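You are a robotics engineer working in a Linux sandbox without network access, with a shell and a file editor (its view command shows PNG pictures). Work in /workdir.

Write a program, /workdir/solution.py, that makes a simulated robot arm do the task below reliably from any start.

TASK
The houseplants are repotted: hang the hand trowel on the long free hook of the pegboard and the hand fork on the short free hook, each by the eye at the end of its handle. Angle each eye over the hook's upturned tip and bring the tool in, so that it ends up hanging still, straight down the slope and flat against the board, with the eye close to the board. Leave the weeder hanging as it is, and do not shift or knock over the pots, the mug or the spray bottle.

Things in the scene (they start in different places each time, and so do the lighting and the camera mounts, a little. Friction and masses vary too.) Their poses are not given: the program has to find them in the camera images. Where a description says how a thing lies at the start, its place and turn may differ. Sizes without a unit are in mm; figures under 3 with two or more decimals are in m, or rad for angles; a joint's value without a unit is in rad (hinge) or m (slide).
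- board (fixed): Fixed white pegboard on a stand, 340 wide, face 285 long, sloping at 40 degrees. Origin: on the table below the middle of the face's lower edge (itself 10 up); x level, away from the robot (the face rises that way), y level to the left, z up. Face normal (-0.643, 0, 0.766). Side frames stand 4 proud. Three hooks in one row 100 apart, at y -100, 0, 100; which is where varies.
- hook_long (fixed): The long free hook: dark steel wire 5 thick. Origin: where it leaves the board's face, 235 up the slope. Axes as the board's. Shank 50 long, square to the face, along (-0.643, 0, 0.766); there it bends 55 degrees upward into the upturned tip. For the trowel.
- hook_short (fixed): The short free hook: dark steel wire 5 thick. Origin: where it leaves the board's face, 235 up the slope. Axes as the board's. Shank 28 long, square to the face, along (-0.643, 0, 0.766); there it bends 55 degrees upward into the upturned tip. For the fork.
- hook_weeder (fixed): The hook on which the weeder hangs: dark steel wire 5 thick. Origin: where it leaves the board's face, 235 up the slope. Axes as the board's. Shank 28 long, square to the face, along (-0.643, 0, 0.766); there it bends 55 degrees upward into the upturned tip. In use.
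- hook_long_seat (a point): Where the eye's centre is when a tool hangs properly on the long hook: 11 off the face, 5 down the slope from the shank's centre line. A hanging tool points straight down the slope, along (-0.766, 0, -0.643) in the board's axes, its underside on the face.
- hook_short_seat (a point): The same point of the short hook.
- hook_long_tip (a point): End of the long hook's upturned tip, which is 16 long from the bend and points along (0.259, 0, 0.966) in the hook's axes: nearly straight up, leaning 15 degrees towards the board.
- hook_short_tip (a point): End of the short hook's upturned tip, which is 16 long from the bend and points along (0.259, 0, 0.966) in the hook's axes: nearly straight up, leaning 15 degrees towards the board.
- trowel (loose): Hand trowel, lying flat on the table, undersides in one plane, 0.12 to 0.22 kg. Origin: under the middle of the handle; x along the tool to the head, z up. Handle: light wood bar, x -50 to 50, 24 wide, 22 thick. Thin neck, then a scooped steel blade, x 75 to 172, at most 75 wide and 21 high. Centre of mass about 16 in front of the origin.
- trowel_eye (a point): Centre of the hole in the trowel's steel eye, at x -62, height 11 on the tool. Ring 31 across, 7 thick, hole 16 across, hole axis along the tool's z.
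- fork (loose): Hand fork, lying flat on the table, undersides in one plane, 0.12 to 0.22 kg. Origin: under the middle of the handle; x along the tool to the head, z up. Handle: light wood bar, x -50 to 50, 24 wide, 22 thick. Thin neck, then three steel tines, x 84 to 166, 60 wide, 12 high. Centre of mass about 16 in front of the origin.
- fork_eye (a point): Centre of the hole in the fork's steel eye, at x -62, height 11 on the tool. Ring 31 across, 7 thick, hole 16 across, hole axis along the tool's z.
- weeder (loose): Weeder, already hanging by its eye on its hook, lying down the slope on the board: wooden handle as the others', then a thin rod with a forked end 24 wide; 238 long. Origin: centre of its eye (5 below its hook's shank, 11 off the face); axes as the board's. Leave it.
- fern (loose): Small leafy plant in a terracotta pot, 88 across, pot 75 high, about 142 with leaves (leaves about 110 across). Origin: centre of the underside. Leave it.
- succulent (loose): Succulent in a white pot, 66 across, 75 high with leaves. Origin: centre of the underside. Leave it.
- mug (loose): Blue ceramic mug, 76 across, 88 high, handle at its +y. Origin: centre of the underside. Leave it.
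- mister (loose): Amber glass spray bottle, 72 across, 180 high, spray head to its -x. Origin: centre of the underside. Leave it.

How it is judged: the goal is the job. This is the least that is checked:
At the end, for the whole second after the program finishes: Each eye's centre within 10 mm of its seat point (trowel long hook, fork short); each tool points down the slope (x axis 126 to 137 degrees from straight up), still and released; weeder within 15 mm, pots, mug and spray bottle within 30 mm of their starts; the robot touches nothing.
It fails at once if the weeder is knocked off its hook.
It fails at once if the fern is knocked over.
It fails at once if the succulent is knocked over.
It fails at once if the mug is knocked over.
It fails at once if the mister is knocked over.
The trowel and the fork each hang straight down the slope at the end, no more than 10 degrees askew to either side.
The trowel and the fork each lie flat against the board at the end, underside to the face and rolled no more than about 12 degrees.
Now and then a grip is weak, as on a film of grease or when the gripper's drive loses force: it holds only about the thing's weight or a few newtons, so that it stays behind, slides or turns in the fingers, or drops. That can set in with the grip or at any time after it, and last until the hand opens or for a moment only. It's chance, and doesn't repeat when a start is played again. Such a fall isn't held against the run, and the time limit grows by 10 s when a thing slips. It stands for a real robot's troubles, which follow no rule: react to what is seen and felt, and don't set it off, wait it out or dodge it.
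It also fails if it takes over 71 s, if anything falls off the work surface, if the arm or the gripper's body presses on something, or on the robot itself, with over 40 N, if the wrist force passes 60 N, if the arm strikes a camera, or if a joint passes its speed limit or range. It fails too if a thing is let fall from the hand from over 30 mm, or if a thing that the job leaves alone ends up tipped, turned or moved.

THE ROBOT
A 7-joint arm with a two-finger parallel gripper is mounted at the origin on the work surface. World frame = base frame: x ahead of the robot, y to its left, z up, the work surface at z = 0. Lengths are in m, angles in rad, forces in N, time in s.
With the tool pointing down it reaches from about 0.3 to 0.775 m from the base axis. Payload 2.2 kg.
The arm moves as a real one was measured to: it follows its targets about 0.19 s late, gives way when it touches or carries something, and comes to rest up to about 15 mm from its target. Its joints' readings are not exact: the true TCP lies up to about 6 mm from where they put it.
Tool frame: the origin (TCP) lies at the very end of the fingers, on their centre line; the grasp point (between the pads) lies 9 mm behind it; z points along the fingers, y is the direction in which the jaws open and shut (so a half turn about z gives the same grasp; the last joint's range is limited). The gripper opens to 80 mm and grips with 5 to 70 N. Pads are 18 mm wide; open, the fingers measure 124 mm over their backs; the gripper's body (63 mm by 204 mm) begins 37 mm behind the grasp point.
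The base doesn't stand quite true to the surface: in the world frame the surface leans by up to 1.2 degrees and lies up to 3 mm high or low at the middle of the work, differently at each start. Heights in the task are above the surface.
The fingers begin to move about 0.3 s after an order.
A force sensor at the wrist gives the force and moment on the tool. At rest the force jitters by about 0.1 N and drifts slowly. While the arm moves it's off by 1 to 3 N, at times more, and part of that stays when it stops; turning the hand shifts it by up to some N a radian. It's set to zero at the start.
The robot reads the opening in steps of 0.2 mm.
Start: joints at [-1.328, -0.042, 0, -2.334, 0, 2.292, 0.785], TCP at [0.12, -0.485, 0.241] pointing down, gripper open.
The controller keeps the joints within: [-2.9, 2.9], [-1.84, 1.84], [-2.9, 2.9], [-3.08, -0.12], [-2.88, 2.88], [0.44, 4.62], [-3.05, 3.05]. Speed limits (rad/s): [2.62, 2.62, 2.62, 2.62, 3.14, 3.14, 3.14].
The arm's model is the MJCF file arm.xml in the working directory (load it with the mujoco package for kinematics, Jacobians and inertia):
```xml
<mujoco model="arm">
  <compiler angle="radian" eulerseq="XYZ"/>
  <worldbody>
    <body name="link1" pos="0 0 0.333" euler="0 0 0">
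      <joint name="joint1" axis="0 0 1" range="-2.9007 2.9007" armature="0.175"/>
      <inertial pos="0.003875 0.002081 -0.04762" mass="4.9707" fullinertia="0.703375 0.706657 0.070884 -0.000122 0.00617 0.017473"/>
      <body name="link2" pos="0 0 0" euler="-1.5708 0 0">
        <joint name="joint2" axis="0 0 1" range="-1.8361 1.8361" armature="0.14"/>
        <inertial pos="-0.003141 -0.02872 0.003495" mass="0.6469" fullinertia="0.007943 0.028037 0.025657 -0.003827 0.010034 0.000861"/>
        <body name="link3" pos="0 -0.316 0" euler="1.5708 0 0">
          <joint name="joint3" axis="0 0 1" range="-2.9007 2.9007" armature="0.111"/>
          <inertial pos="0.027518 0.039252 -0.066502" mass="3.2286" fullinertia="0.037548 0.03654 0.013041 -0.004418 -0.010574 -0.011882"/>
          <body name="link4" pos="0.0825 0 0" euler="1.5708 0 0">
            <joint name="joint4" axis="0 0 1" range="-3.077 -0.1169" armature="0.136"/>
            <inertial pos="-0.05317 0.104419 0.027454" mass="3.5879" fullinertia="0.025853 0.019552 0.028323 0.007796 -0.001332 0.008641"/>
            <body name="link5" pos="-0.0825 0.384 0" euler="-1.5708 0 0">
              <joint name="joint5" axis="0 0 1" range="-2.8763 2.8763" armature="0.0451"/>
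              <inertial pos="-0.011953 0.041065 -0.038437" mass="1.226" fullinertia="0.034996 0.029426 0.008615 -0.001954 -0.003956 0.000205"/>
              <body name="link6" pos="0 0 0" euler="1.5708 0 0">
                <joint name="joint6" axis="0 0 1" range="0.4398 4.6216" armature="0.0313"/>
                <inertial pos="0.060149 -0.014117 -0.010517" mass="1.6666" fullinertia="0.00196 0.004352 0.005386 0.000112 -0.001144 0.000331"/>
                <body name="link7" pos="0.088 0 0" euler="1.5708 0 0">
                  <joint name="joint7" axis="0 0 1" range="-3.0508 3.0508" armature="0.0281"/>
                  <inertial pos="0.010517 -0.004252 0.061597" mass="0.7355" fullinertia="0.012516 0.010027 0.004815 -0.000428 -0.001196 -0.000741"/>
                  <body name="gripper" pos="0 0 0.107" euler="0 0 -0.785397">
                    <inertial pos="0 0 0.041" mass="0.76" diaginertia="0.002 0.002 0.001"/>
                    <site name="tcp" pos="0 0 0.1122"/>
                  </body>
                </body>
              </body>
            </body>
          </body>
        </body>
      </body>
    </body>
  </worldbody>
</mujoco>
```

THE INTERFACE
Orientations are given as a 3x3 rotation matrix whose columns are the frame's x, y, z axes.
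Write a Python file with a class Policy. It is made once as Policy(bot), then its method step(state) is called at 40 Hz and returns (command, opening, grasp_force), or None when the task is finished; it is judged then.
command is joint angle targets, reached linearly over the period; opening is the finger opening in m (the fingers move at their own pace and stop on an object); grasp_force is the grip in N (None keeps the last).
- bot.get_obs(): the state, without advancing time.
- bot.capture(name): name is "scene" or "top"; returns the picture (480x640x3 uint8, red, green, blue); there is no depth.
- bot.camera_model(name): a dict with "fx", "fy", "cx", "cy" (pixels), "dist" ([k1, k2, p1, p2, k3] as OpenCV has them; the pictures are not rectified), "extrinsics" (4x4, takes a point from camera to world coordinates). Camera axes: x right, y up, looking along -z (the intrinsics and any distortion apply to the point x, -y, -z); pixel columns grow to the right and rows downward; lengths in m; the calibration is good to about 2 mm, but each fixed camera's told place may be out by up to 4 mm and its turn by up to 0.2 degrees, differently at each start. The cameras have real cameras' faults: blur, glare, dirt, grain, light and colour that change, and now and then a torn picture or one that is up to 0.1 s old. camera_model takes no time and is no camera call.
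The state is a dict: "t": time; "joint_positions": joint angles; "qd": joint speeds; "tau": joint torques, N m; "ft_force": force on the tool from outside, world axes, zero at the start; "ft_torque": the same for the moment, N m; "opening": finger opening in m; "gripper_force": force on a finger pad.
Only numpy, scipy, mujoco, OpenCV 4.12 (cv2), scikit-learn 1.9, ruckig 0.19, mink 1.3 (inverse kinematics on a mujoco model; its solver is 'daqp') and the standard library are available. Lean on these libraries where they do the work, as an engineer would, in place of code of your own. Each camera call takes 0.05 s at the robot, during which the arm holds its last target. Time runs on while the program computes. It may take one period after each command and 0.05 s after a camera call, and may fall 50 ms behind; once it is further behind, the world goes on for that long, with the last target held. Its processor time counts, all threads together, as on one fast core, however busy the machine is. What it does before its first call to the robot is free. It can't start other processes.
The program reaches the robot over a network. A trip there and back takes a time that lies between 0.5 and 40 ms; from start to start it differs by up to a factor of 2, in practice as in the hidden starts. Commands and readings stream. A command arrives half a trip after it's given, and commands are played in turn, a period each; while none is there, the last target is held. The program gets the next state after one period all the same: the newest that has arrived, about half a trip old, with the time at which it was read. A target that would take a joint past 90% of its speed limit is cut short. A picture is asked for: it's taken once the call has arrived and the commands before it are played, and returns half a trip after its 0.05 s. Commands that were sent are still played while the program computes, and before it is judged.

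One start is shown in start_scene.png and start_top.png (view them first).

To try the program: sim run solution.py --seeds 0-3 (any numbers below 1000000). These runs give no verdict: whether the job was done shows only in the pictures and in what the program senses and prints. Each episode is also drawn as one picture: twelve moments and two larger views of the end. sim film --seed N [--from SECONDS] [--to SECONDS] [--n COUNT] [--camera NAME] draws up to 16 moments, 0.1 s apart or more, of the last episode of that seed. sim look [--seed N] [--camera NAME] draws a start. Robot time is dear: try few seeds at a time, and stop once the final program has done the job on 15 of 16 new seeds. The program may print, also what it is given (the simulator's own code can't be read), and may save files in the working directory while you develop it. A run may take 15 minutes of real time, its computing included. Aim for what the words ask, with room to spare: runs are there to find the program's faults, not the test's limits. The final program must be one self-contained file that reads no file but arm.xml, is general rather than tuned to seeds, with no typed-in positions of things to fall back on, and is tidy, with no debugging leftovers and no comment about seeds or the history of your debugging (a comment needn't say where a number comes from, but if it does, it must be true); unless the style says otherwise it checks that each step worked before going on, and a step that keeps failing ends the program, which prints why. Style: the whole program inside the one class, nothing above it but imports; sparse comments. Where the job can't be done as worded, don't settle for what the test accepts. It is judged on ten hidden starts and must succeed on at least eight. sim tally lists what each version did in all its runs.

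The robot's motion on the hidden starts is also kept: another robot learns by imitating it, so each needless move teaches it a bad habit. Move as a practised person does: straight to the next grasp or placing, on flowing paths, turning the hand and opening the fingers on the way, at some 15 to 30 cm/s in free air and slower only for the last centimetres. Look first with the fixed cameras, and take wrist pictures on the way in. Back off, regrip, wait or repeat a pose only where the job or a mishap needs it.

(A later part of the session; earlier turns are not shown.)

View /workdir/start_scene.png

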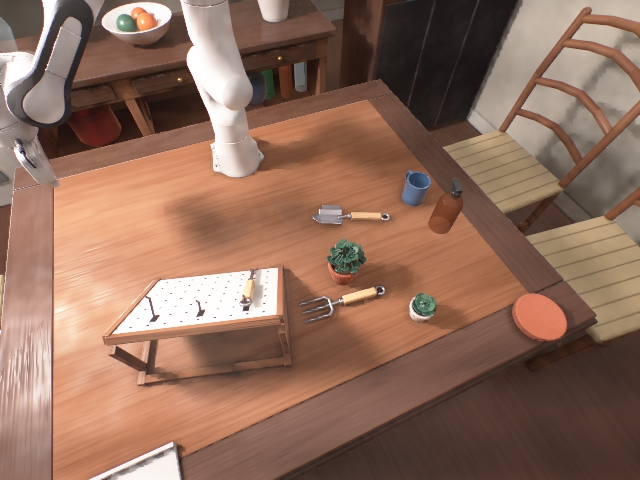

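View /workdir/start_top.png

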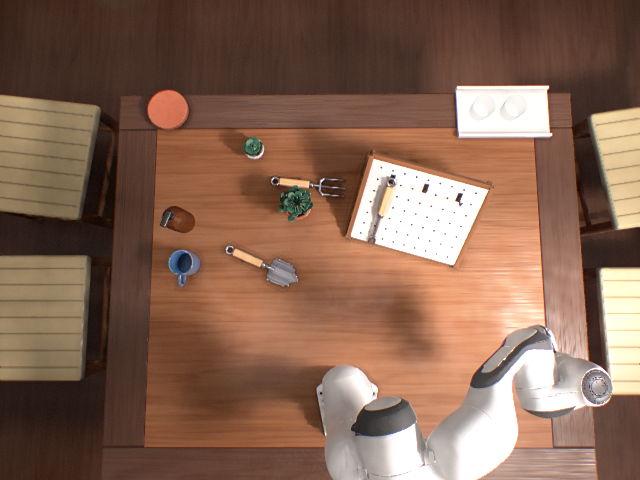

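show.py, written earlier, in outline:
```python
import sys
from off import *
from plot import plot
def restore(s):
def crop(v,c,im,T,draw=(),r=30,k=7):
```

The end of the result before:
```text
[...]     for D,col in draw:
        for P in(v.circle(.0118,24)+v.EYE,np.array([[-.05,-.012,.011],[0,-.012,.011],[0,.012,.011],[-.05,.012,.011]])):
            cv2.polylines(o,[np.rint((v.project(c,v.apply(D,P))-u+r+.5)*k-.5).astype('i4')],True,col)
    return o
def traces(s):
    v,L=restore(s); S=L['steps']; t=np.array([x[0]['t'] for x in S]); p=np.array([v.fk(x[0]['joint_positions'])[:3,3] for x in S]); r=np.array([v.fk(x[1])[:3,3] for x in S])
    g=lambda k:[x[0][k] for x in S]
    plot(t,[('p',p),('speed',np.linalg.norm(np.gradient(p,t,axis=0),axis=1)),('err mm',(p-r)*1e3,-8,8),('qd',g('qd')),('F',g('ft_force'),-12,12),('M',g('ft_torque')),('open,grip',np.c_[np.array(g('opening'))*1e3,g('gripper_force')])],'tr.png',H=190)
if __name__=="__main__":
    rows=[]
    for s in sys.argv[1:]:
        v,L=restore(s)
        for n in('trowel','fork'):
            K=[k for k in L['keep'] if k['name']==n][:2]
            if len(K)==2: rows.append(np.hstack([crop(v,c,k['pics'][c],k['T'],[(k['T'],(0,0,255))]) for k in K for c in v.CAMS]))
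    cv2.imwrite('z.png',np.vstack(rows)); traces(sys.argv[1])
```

```bash
cd /workdir && python - <<'P'
import cv2,numpy as np
im=cv2.imread('pics/part_1_103.png'); o=[]
for k in range(4,16):
    r,c=divmod(k,4); o.append(cv2.resize(im[r*225+95:r*225+165,c*300+35:c*300+115],None,fx=4.5,fy=4.5,interpolation=cv2.INTER_LANCZOS4))
cv2.imwrite('z1.png',np.vstack([np.hstack(o[i:i+4]) for i in(0,4,8)]))
P
OMP_NUM_THREADS=1 python show.py 103
```

View /workdir/z1.png

View /workdir/z.png

View /workdir/tr.png

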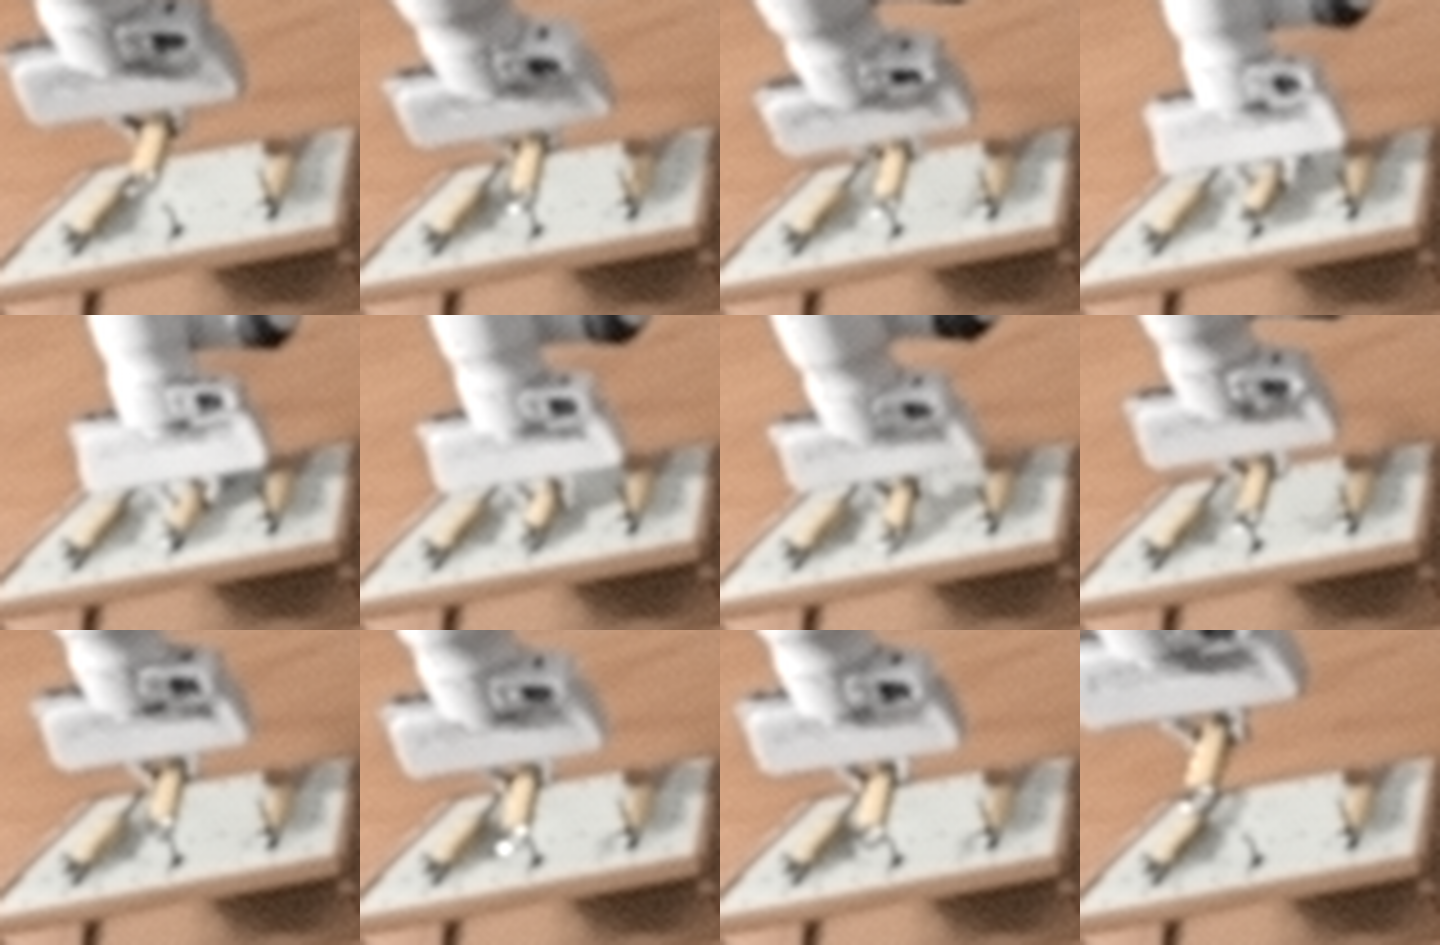

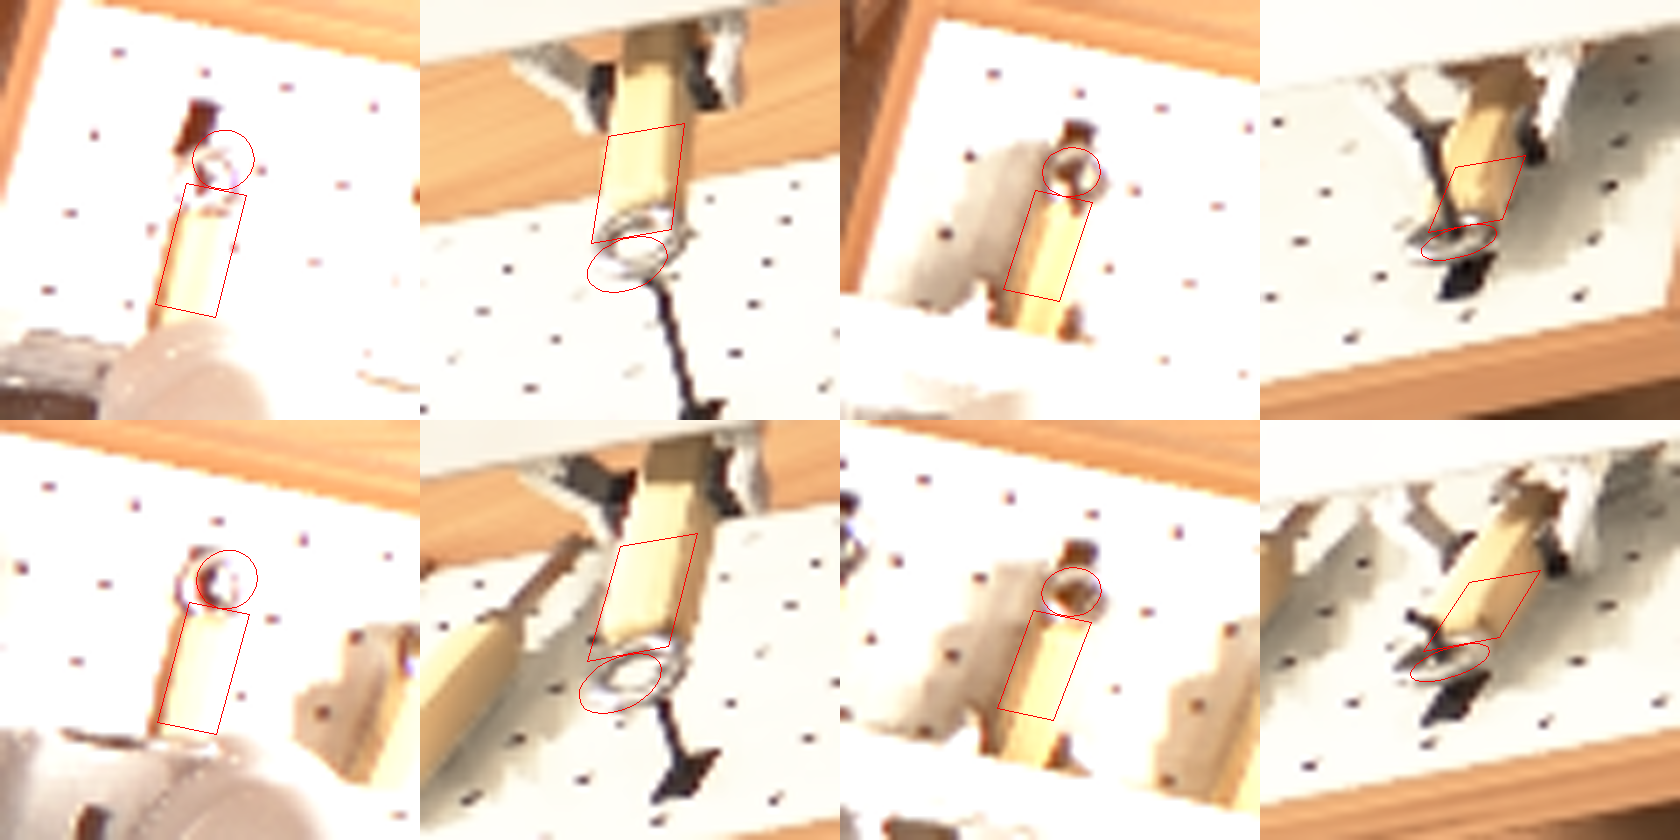

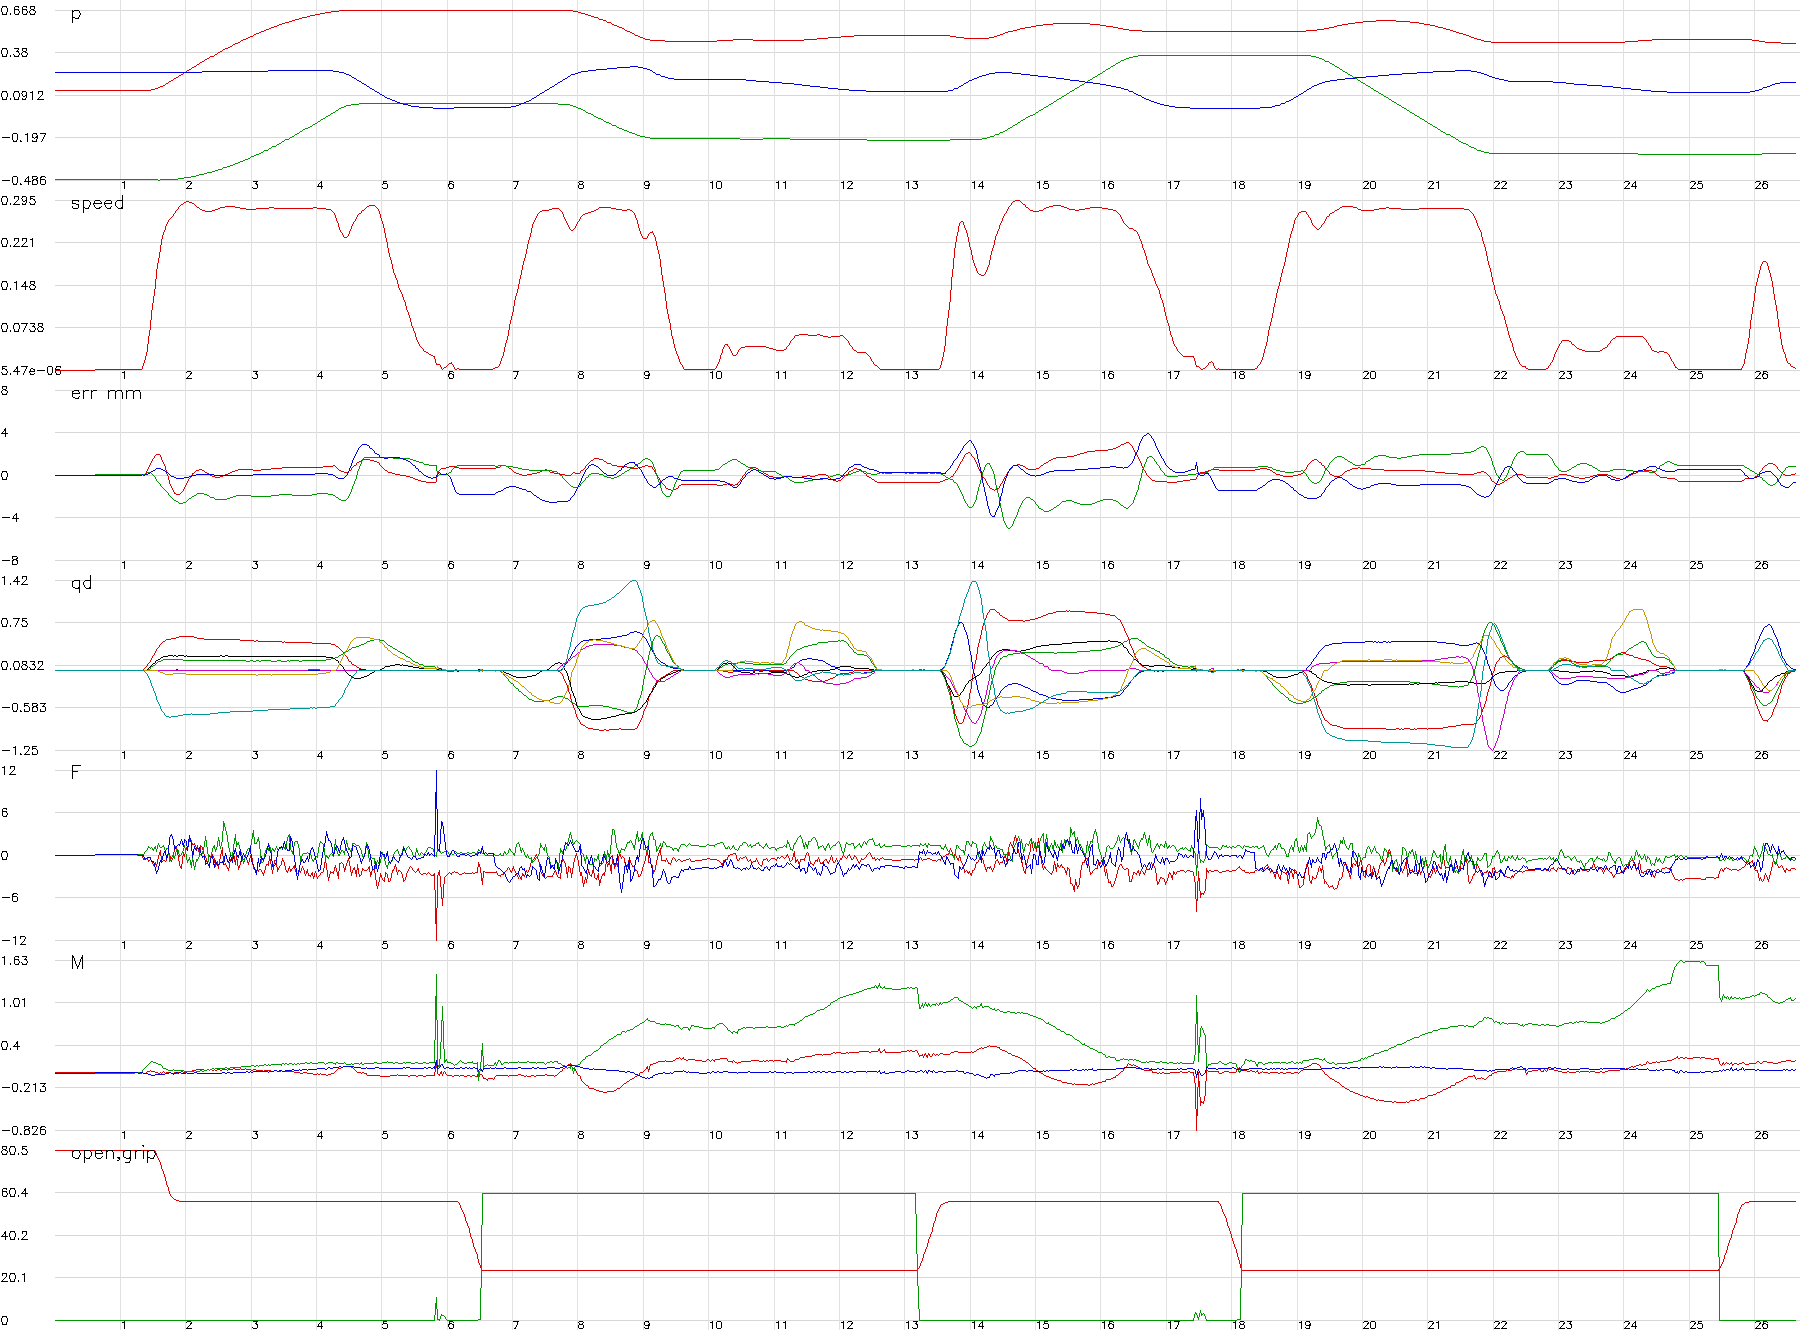

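```bash
cd /workdir && export OMP_NUM_THREADS=1 && head -30 off.py; ls logs; cat > mc.py <<'P'
from show import *
import glob,re
np.set_printoptions(precision=1,suppress=True,linewidth=200)
for f in sorted(glob.glob('logs/s*.pkl')):
    s=re.findall(r'\d+',f)[0]
    try: v,L=restore(s)
    except Exception as e: continue
    for k in L['keep']:
        if k['tag']!='held': continue
        n=k['name']; e0=v.at_hook(n,k['T'])[0]
        P={c:p.astype('f4') for c,p in k['pics'].items()}
        pads=v.apply(k['held'],np.array([0,0,-.009])); R=[]
        for i in range(20):
            E=k['T']@v.pose(v.rng.normal(0,.0015,3),v.rng.normal(0,.015,3)*[0,1,1])
            T,fit=v.sight(P,E,pads,max(pads[0]-.014,-.02),(0.006,0.005,0.005,0.04,.02))
            e,t=v.at_hook(n,T); R.append([*e*1e3,*np.degrees(t[1:]),fit*100,v.seated(n,T,4.5)])
        R=np.array(R)
        print(s,n[:4],'seat ' if e0[2]<.025 else 'hover',np.median(R,0)[:6],'range',np.ptp(R,axis=0)[:6],'seated %.2f'%R[:,6].mean() if e0[2]<.025 else '')
P
python mc.py
```

```text
import sys,time,os; os.system('python dev.py')
from common import *
from run import Policy
class Bot:
    def __init__(s,d): s.d=d; s.n=0
    def camera_model(s,c): return s.d[c+'_m']
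    def get_obs(s): return s.d['obs']
    def capture(s,c): s.n+=1; return s.d[c][s.n%3]
def make(i):
    P=Policy(Bot(load(i))); P.N=[]; P.note=lambda *a:P.N.append(a); return P
if __name__=="__main__":
  ims=[]
  for i in range(40):
    v=make(i); t=time.process_time()
    try: v.survey()
    except v.Mishap as e: print(i,e,v.N); continue
    print(i,'%.2f'%(time.process_time()-t),list(v.slot.values()),' '.join('%s %s'%(a[1],np.round(np.float64(a[2:]),2)) for a in v.N))
    im=cv2.resize(v.background['top'][...,::-1].astype('u1'),None,fx=2,fy=2)
    def dr(P,col): cv2.polylines(im,[np.rint(v.project('top',P)*2+.5).astype('i4')],True,col)
    for n,sh in v.SHAPES.items():
        for r,z in((sh[0][0],sh[0][1]),(sh[-1][0],sh[-1][2]-.02)): dr(v.apply(v.table,v.circle(r,20)+[*v.things[n],z]),(255,255,0))
    for n,T in v.lying.items():
        col=(0,0,255) if n=='fork' else (255,0,0)
        dr(v.apply(T,np.array([[-.062,0,.01],[.17,0,.01]])),col); dr(v.apply(v.face,v.circle(.02,12)+[-.235,v.slot[n],0]),col)
    ims.append(cv2.resize(im[220:660,220:1080],None,fx=.6,fy=.6,interpolation=cv2.INTER_AREA))
  ims+=[ims[0]*0]*(40-len(ims))
  for k in(0,1): cv2.imwrite('z%d.png'%k,np.vstack([np.hstack(ims[i:i+4]) for i in range(20*k,20*k+20,4)]))
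s103.pkl
s16.pkl
s17.pkl
s18.pkl
s19.pkl
s20.pkl
s21.pkl
s22.pkl
s23.pkl
s24.pkl
s25.pkl
s26.pkl
s27.pkl
s28.pkl
s29.pkl
s34.pkl
s38.pkl
103 trow hover [-18.9  -4.3  73.9 -21.3   0.8  32.1] range [8.1 1.2 2.4 3.7 2.  2.5] 
103 trow seat  [ 2.2  0.5 14.5 -0.6 -0.2 30.7] range [0.7 0.3 0.7 2.5 3.1 0.6] seated 1.00
103 fork hover [-25.1  -6.8  48.8 -22.5   1.3  30.6] range [1.6 0.9 0.9 2.5 2.  1.2] 
103 fork seat  [ 5.2 -1.9 12.1 -0.1 -0.4 30.1] range [7.  7.7 2.7 4.  2.9 1. ] seated 1.00
16 fork hover [-27.6  -4.   45.8 -21.7   0.4  34.9] range [0.7 0.3 0.7 3.4 2.1 1.7] 
16 fork seat  [ 3.6 -1.3 14.5  0.9  0.1 34.6] range [5.  2.  1.7 3.6 2.7 1.5] seated 1.00
16 trow hover [-26.6  -0.2  70.5 -21.7   0.4  33.7] range [1.8 1.1 1.2 2.5 1.4 0.3] 
16 trow seat  [ 5.6  4.8  9.7  0.6 -0.6 31.1] range [1.6 0.9 1.  3.7 2.1 0.5] seated 1.00
17 fork hover [-22.5  -9.3  46.3 -21.2   0.5  40.5] range [1.8 0.6 1.2 3.4 1.7 0.7] 
17 fork seat  [ 2.6  1.3 13.9 -1.2  0.2 34. ] range [1.4 1.2 0.9 3.1 2.6 2. ] seated 1.00
17 trow hover [-26.7  -6.5  67.5 -20.4   0.6  38.4] range [1.8 0.3 1.1 2.  1.4 0.8] 
17 trow seat  [ 4.5  0.3 11.9  0.2  0.2 35.7] range [2.8 0.9 1.4 3.2 1.8 0.7] seated 1.00
18 fork hover [-28.2  -3.1  49.4 -21.6   0.2  29.1] range [1.7 1.3 1.6 3.3 2.  0.6] 
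18 fork seat  [ 2.3  1.5 14.5  0.6 -0.2 33.2] range [1.8 1.3 1.8 2.6 2.6 0.8] seated 1.00
18 trow hover [-28.7   1.8  70.3 -21.7   0.7  32.7] range [1.8 1.4 0.9 2.  1.7 1. ] 
18 trow seat  [ 7.7 -0.3 11.8 -0.1 -0.6 31.4] range [8.7 1.5 4.3 3.3 2.1 2.4] seated 1.00
19 trow hover [-26.4   1.2  67.5 -21.3   0.2  32.9] range [1.9 1.3 1.7 3.6 2.  0.6] 
19 trow seat  [ 5.4  3.8  9.   0.5 -0.3 36.3] range [3.  2.5 3.2 2.4 3.  0.7] seated 1.00
19 fork hover [-20.9   0.5  49.7 -21.2  -0.1  33.6] range [0.6 0.6 0.7 2.4 2.7 0.5] 
19 fork seat  [ 2.6  6.6 10.8  0.4 -0.4 36.6] range [0.6 1.  1.  2.3 1.9 0.4] seated 1.00
20 fork hover [-26.   15.2  50.1 -17.6  -1.4  36.1] range [3.5 2.1 2.  3.3 2.7 2.5] 
20 fork seat  [ 3.2  2.2 12.8  1.3 -0.6 36.9] range [3.8 3.3 2.7 2.5 3.2 0.9] seated 1.00
20 trow hover [-29.6  -5.5  74.7 -21.9   1.6  30.1] range [9.8 5.3 5.2 2.5 3.3 3.2] 
20 trow seat  [ 0.4  1.5 13.4  0.2  0.2 30.2] range [3.4 1.1 1.9 2.1 2.4 1. ] seated 1.00
21 trow hover [-21.5  -6.3  72.9 -21.2  -0.1  32. ] range [0.9 0.7 1.2 3.2 2.1 0.6] 
21 trow seat  [ 4.3  6.  10.3  0.6 -0.4 33.6] range [0.9 0.9 1.  2.6 2.6 0.4] seated 1.00
21 fork hover [-28.7  -4.9  51.3 -21.6   0.6  34.6] range [1.2 0.7 1.4 3.1 2.2 0.5] 
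21 fork seat  [ 2.9  4.1 11.4  0.8 -0.4 34.2] range [1.8 0.9 1.1 3.  2.4 0.8] seated 1.00
22 trow hover [-27.6  -1.9  72.8 -21.2   0.3  31.2] range [1.2 0.6 0.7 3.5 2.1 1. ] 
22 fork hover [-25.4  -2.   52.2 -20.9   0.2  31. ] range [0.9 0.5 0.7 3.1 2.5 0.7] 
22 fork seat  [ 7.7  3.5 10.5  0.6  0.1 30.7] range [2.1 0.8 1.1 2.3 2.  0.8] seated 1.00
23 fork hover [-28.4  -2.2  50.  -21.    0.6  36.4] range [4.7 0.9 1.9 3.7 1.6 0.8] 
23 fork seat  [ 4.9  2.2 12.   0.2  0.2 34.2] range [3.9 3.1 3.2 2.4 3.1 0.8] seated 1.00
23 trow hover [-22.6  19.   72.6 -21.1  -0.9  28.4] range [4.4 4.3 2.7 3.2 2.7 4.3] 
23 trow seat  [ 2.9  2.2 13.5  1.6 -0.6 35.4] range [1.2 0.8 1.1 3.  2.4 2.4] seated 1.00
24 trow hover [-22.5  -4.4  74.1 -21.2   0.3  39.8] range [0.7 0.8 0.6 3.9 1.8 1.1] 
24 trow seat  [ 4.7  4.9 12.9 -0.1 -0.3 33.9] range [1.1 1.2 1.2 2.4 2.8 0.6] seated 1.00
24 fork hover [-21.8  -2.8  48.  -22.3   0.7  32.2] range [6.9 2.6 4.6 3.1 1.7 0.7] 
24 fork seat  [10.7  5.7  9.3  0.2 -0.4 33.9] range [6.4 3.8 4.3 3.1 2.4 2. ] seated 1.00
24 fork hover [-26.1  -4.   41.8 -22.2   0.4  34.7] range [4.2 2.7 8.  3.6 2.8 2.5] 
24 fork seat  [ 2.8  6.   6.4 -0.5 -0.  36.3] range [5.  2.5 4.3 4.8 3.5 1.1] seated 1.00
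25 fork hover [-15.2  -8.8  55.  -21.2  -0.1  21.3] range [9.1 3.3 9.8 4.4 2.8 2.8] 
25 trow hover [-22.1   0.6  72.1 -22.3   0.3  34.5] range [0.8 0.8 0.7 2.6 2.6 0.7] 
25 trow seat  [ 3.2  7.2  9.5 -0.3  0.1 33.8] range [2.3 2.8 2.8 2.9 2.3 0.8] seated 1.00
26 fork hover [-18.2  -8.8  54.7 -20.3   0.   23.4] range [3.4 1.6 6.5 5.6 1.9 0.6] 
26 trow hover [-16.3  -2.5  73.2 -21.7  -0.8  37.2] range [1.8 0.7 0.9 2.8 2.8 0.6] 
26 trow seat  [ 4.2 -0.4 12.5  1.5  0.4 30.5] range [1.1 2.  1.4 2.9 3.2 1.6] seated 1.00
27 trow hover [-23.1  -2.4  66.3 -20.9   1.   36. ] range [4.9 1.3 8.9 3.8 1.3 1.7] 
27 trow seat  [ 4.9 -1.  11.9 -0.1  0.4 35. ] range [3.8 1.8 2.  2.9 2.5 1.6] seated 1.00
27 fork hover [-26.8  -5.7  46.6 -22.1   1.1  36.7] range [1.9 0.5 1.  2.7 1.5 0.6] 
27 fork seat  [ 5.5 -0.7 11.8 -0.3 -0.  33.6] range [4.2 2.9 2.8 2.  2.1 0.6] seated 1.00
28 trow hover [-20.5  -6.1  71.9 -21.5   0.5  37.5] range [0.7 0.8 0.5 3.4 1.8 1.4] 
28 trow seat  [ 6.1  1.2 10.1  0.6  0.4 33.6] range [3.5 2.4 2.7 2.4 2.7 0.8] seated 1.00
28 fork hover [-22.4  -4.1  45.9 -21.6   0.7  26.9] range [0.6 0.4 0.7 2.3 2.2 0.5] 
28 fork seat  [ 6.7  2.2 15.  -0.3 -0.  31.8] range [2.  1.5 1.7 2.2 2.2 0.3] seated 1.00
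29 trow hover [-23.1  -6.   69.4 -21.1   0.3  29.5] range [2.2 2.2 1.5 3.2 2.2 0.6] 
29 trow seat  [ 3.7  4.1 11.2  0.9  0.  29.1] range [3.1 3.8 2.7 3.5 3.  0.7] seated 1.00
29 fork hover [-28.9  -1.4  54.3 -20.9  -0.    4.6] range [11.4 13.6 14.4  2.4  2.6  2. ] 
29 fork hover [-23.3  -2.1  45.4 -21.6   0.2  25.2] range [10.4  5.6 14.2  3.5  2.6  2.2] 
29 fork seat  [ 3.3  1.  15.4  0.2  0.3 29. ] range [6.8 4.7 4.9 2.9 3.7 1.3] seated 1.00
34 trow hover [-32.7  -2.4  73.5 -21.2   0.2  35.1] range [1.5 1.1 1.3 3.  2.2 1. ] 
34 trow seat  [ 4.6  3.1 10.6  1.  -0.4 32.9] range [1.  1.1 0.9 2.4 3.  0.5] seated 1.00
34 fork hover [-24.2   0.2  49.8 -21.4   0.6  33.3] range [1.5 0.7 1.4 2.7 1.8 1.3] 
34 fork seat  [ 3.3  1.2 14.2  0.4  0.5 37.6] range [2.6 1.5 3.9 2.6 1.9 0.8] seated 1.00
38 trow hover [-27.4   0.8  70.1 -22.2 -22.7  34.7] range [2.4 0.7 1.4 4.1 2.  1.9] 
38 trow seat  [ 6.4  2.   9.8 -0.6 -0.1 34.3] range [5.1 1.5 3.2 2.5 2.6 1.5] seated 1.00
38 fork hover [-20.7  -1.   50.6 -22.1   0.7  34.9] range [0.6 0.2 0.9 2.7 2.  0.7] 
38 fork seat  [ 7.7  3.4  9.6 -0.2  0.2 32.3] range [2.1 1.5 1.4 2.9 2.5 0.9] seated 1.00
```

```bash
cd /workdir && export OMP_NUM_THREADS=1 && cat > mc2.py <<'P'
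from show import *
np.set_printoptions(precision=1,suppress=True,linewidth=200)
rows=[]
for s,i in (('103',3),('103',0),('20',2),('18',3),('24',3),('29',3)):
    v,L=restore(s); k=[k for k in L['keep'] if k['tag']=='held'][i]; n=k['name']
    P={c:p.astype('f4') for c,p in k['pics'].items()}
    pads=v.apply(k['held'],np.array([0,0,-.009])); R=[]; Ts=[]; t0=time.process_time()
    for i in range(60):
        E=k['T']@v.pose(v.rng.normal(0,.002,3),v.rng.normal(0,.015,3)*[0,1,1])
        T,fit=v.sight(P,E,pads,max(pads[0]-.014,-.02),(0.006,0.005,0.005,0.04,.02))
        e,t=v.at_hook(n,T); R.append([*e*1e3,*np.degrees(t[1:]),fit*100]); Ts.append(T)
    R=np.array(R); d=np.linalg.norm(R[:,:3]-np.median(R[:,:3],0),axis=1); o=np.argsort(-d)
    print(s,n,'expected',v.at_hook(n,k['T'])[0]*1e3,'median',np.median(R,0),'t',(time.process_time()-t0)/60,'n>4mm',(d>4).sum()); print(R[o[:5]])
    rows.append(np.hstack([crop(v,c,k['pics'][c],k['T'],[(Ts[j],col)],r=25,k=6) for c in v.CAMS for j,col in((o[-1],(0,160,0)),(o[0],(0,0,255)))]))
cv2.imwrite('z.png',np.vstack(rows))
P
python mc2.py
```

View /workdir/z.png

```text
103 fork expected [ 3.7 -0.6 11.8] median [ 5.  -1.9 12.3  0.1 -0.3 30. ] t 0.04394507795 n>4mm 4
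[[ 9.   4.8 11.  -2.   0.1 30.5]
 [ 8.9  4.6 11.  -2.1  0.8 30.4]
 [ 8.9  4.6 11.  -2.3  0.6 30.6]
 [ 8.1  4.2 11.5 -2.1  0.8 30.4]
 [ 2.4 -2.9 13.5  1.1  0.9 29.6]]
103 trowel expected [-28.4  -0.4  70.7] median [-19.   -4.3  74.  -21.4   0.9  32.1] t 0.04483473016666666 n>4mm 26
[[-26.1  -4.2  75.6 -20.2  -0.4  30.5]
 [-26.   -4.3  75.6 -20.9  -0.4  30.7]
 [-25.8  -5.2  76.  -21.4   1.3  31.9]
 [-26.   -4.3  75.5 -19.9   0.1  30.8]
 [-25.8  -5.2  75.9 -20.9   1.2  31.9]]
20 trowel expected [-29.4   0.5  71.2] median [-29.7  -5.5  74.7 -22.    1.3  29.6] t 0.043838752749999994 n>4mm 14
[[-21.   -0.6  70.  -20.9  -0.6  28.2]
 [-21.1  -0.7  70.2 -20.7  -0.4  28.2]
 [-21.1  -0.7  70.2 -20.9  -0.6  28.2]
 [-21.2  -0.8  70.2 -21.    0.   28.3]
 [-21.1  -1.1  70.4 -22.3   0.6  29.1]]
18 trowel expected [ 2.8 -0.5 11.8] median [ 7.7 -0.4 12.4 -0.1 -0.3 31.4] t 0.042133664566666666 n>4mm 22
[[-0.1 -0.6 15.8  0.4 -0.8 31.6]
 [ 0.  -0.6 15.7  0.6  0.2 31.5]
 [ 0.2 -0.5 15.8  1.7 -1.  31.8]
 [ 0.1 -0.3 15.5 -0.2  0.7 30.4]
 [ 0.2 -0.5 15.5 -0.3 -0.2 31.6]]
24 fork expected [ 3.3 -0.1 11.8] median [10.4  5.5  9.6  0.3 -0.3 33.9] t 0.034715289566666654 n>4mm 2
[[ 4.3  1.7 13.4  0.8  1.8 32.5]
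 [ 5.6  3.  12.6  0.2  0.6 32.4]
 [ 8.3  4.9 11.7  1.3 -0.4 33.2]
 [ 8.3  4.8 10.9  1.1  0.3 33.2]
 [ 8.7  5.1 11.1  1.6 -0.6 33.6]]
29 fork expected [-30.5   0.6  49.5] median [-22.9  -0.9  43.9 -21.5   0.3  25.1] t 0.04562857460000001 n>4mm 28
[[-31.4  -5.5  56.3 -18.8  -0.7  24.5]
 [-31.2  -5.6  56.2 -19.6  -0.5  24.5]
 [-30.8  -5.7  55.9 -20.2  -0.1  24.2]
 [-30.7  -5.7  55.7 -19.9   0.   24.3]
 [-30.7  -5.8  55.7 -20.5  -0.2  24.2]]
```

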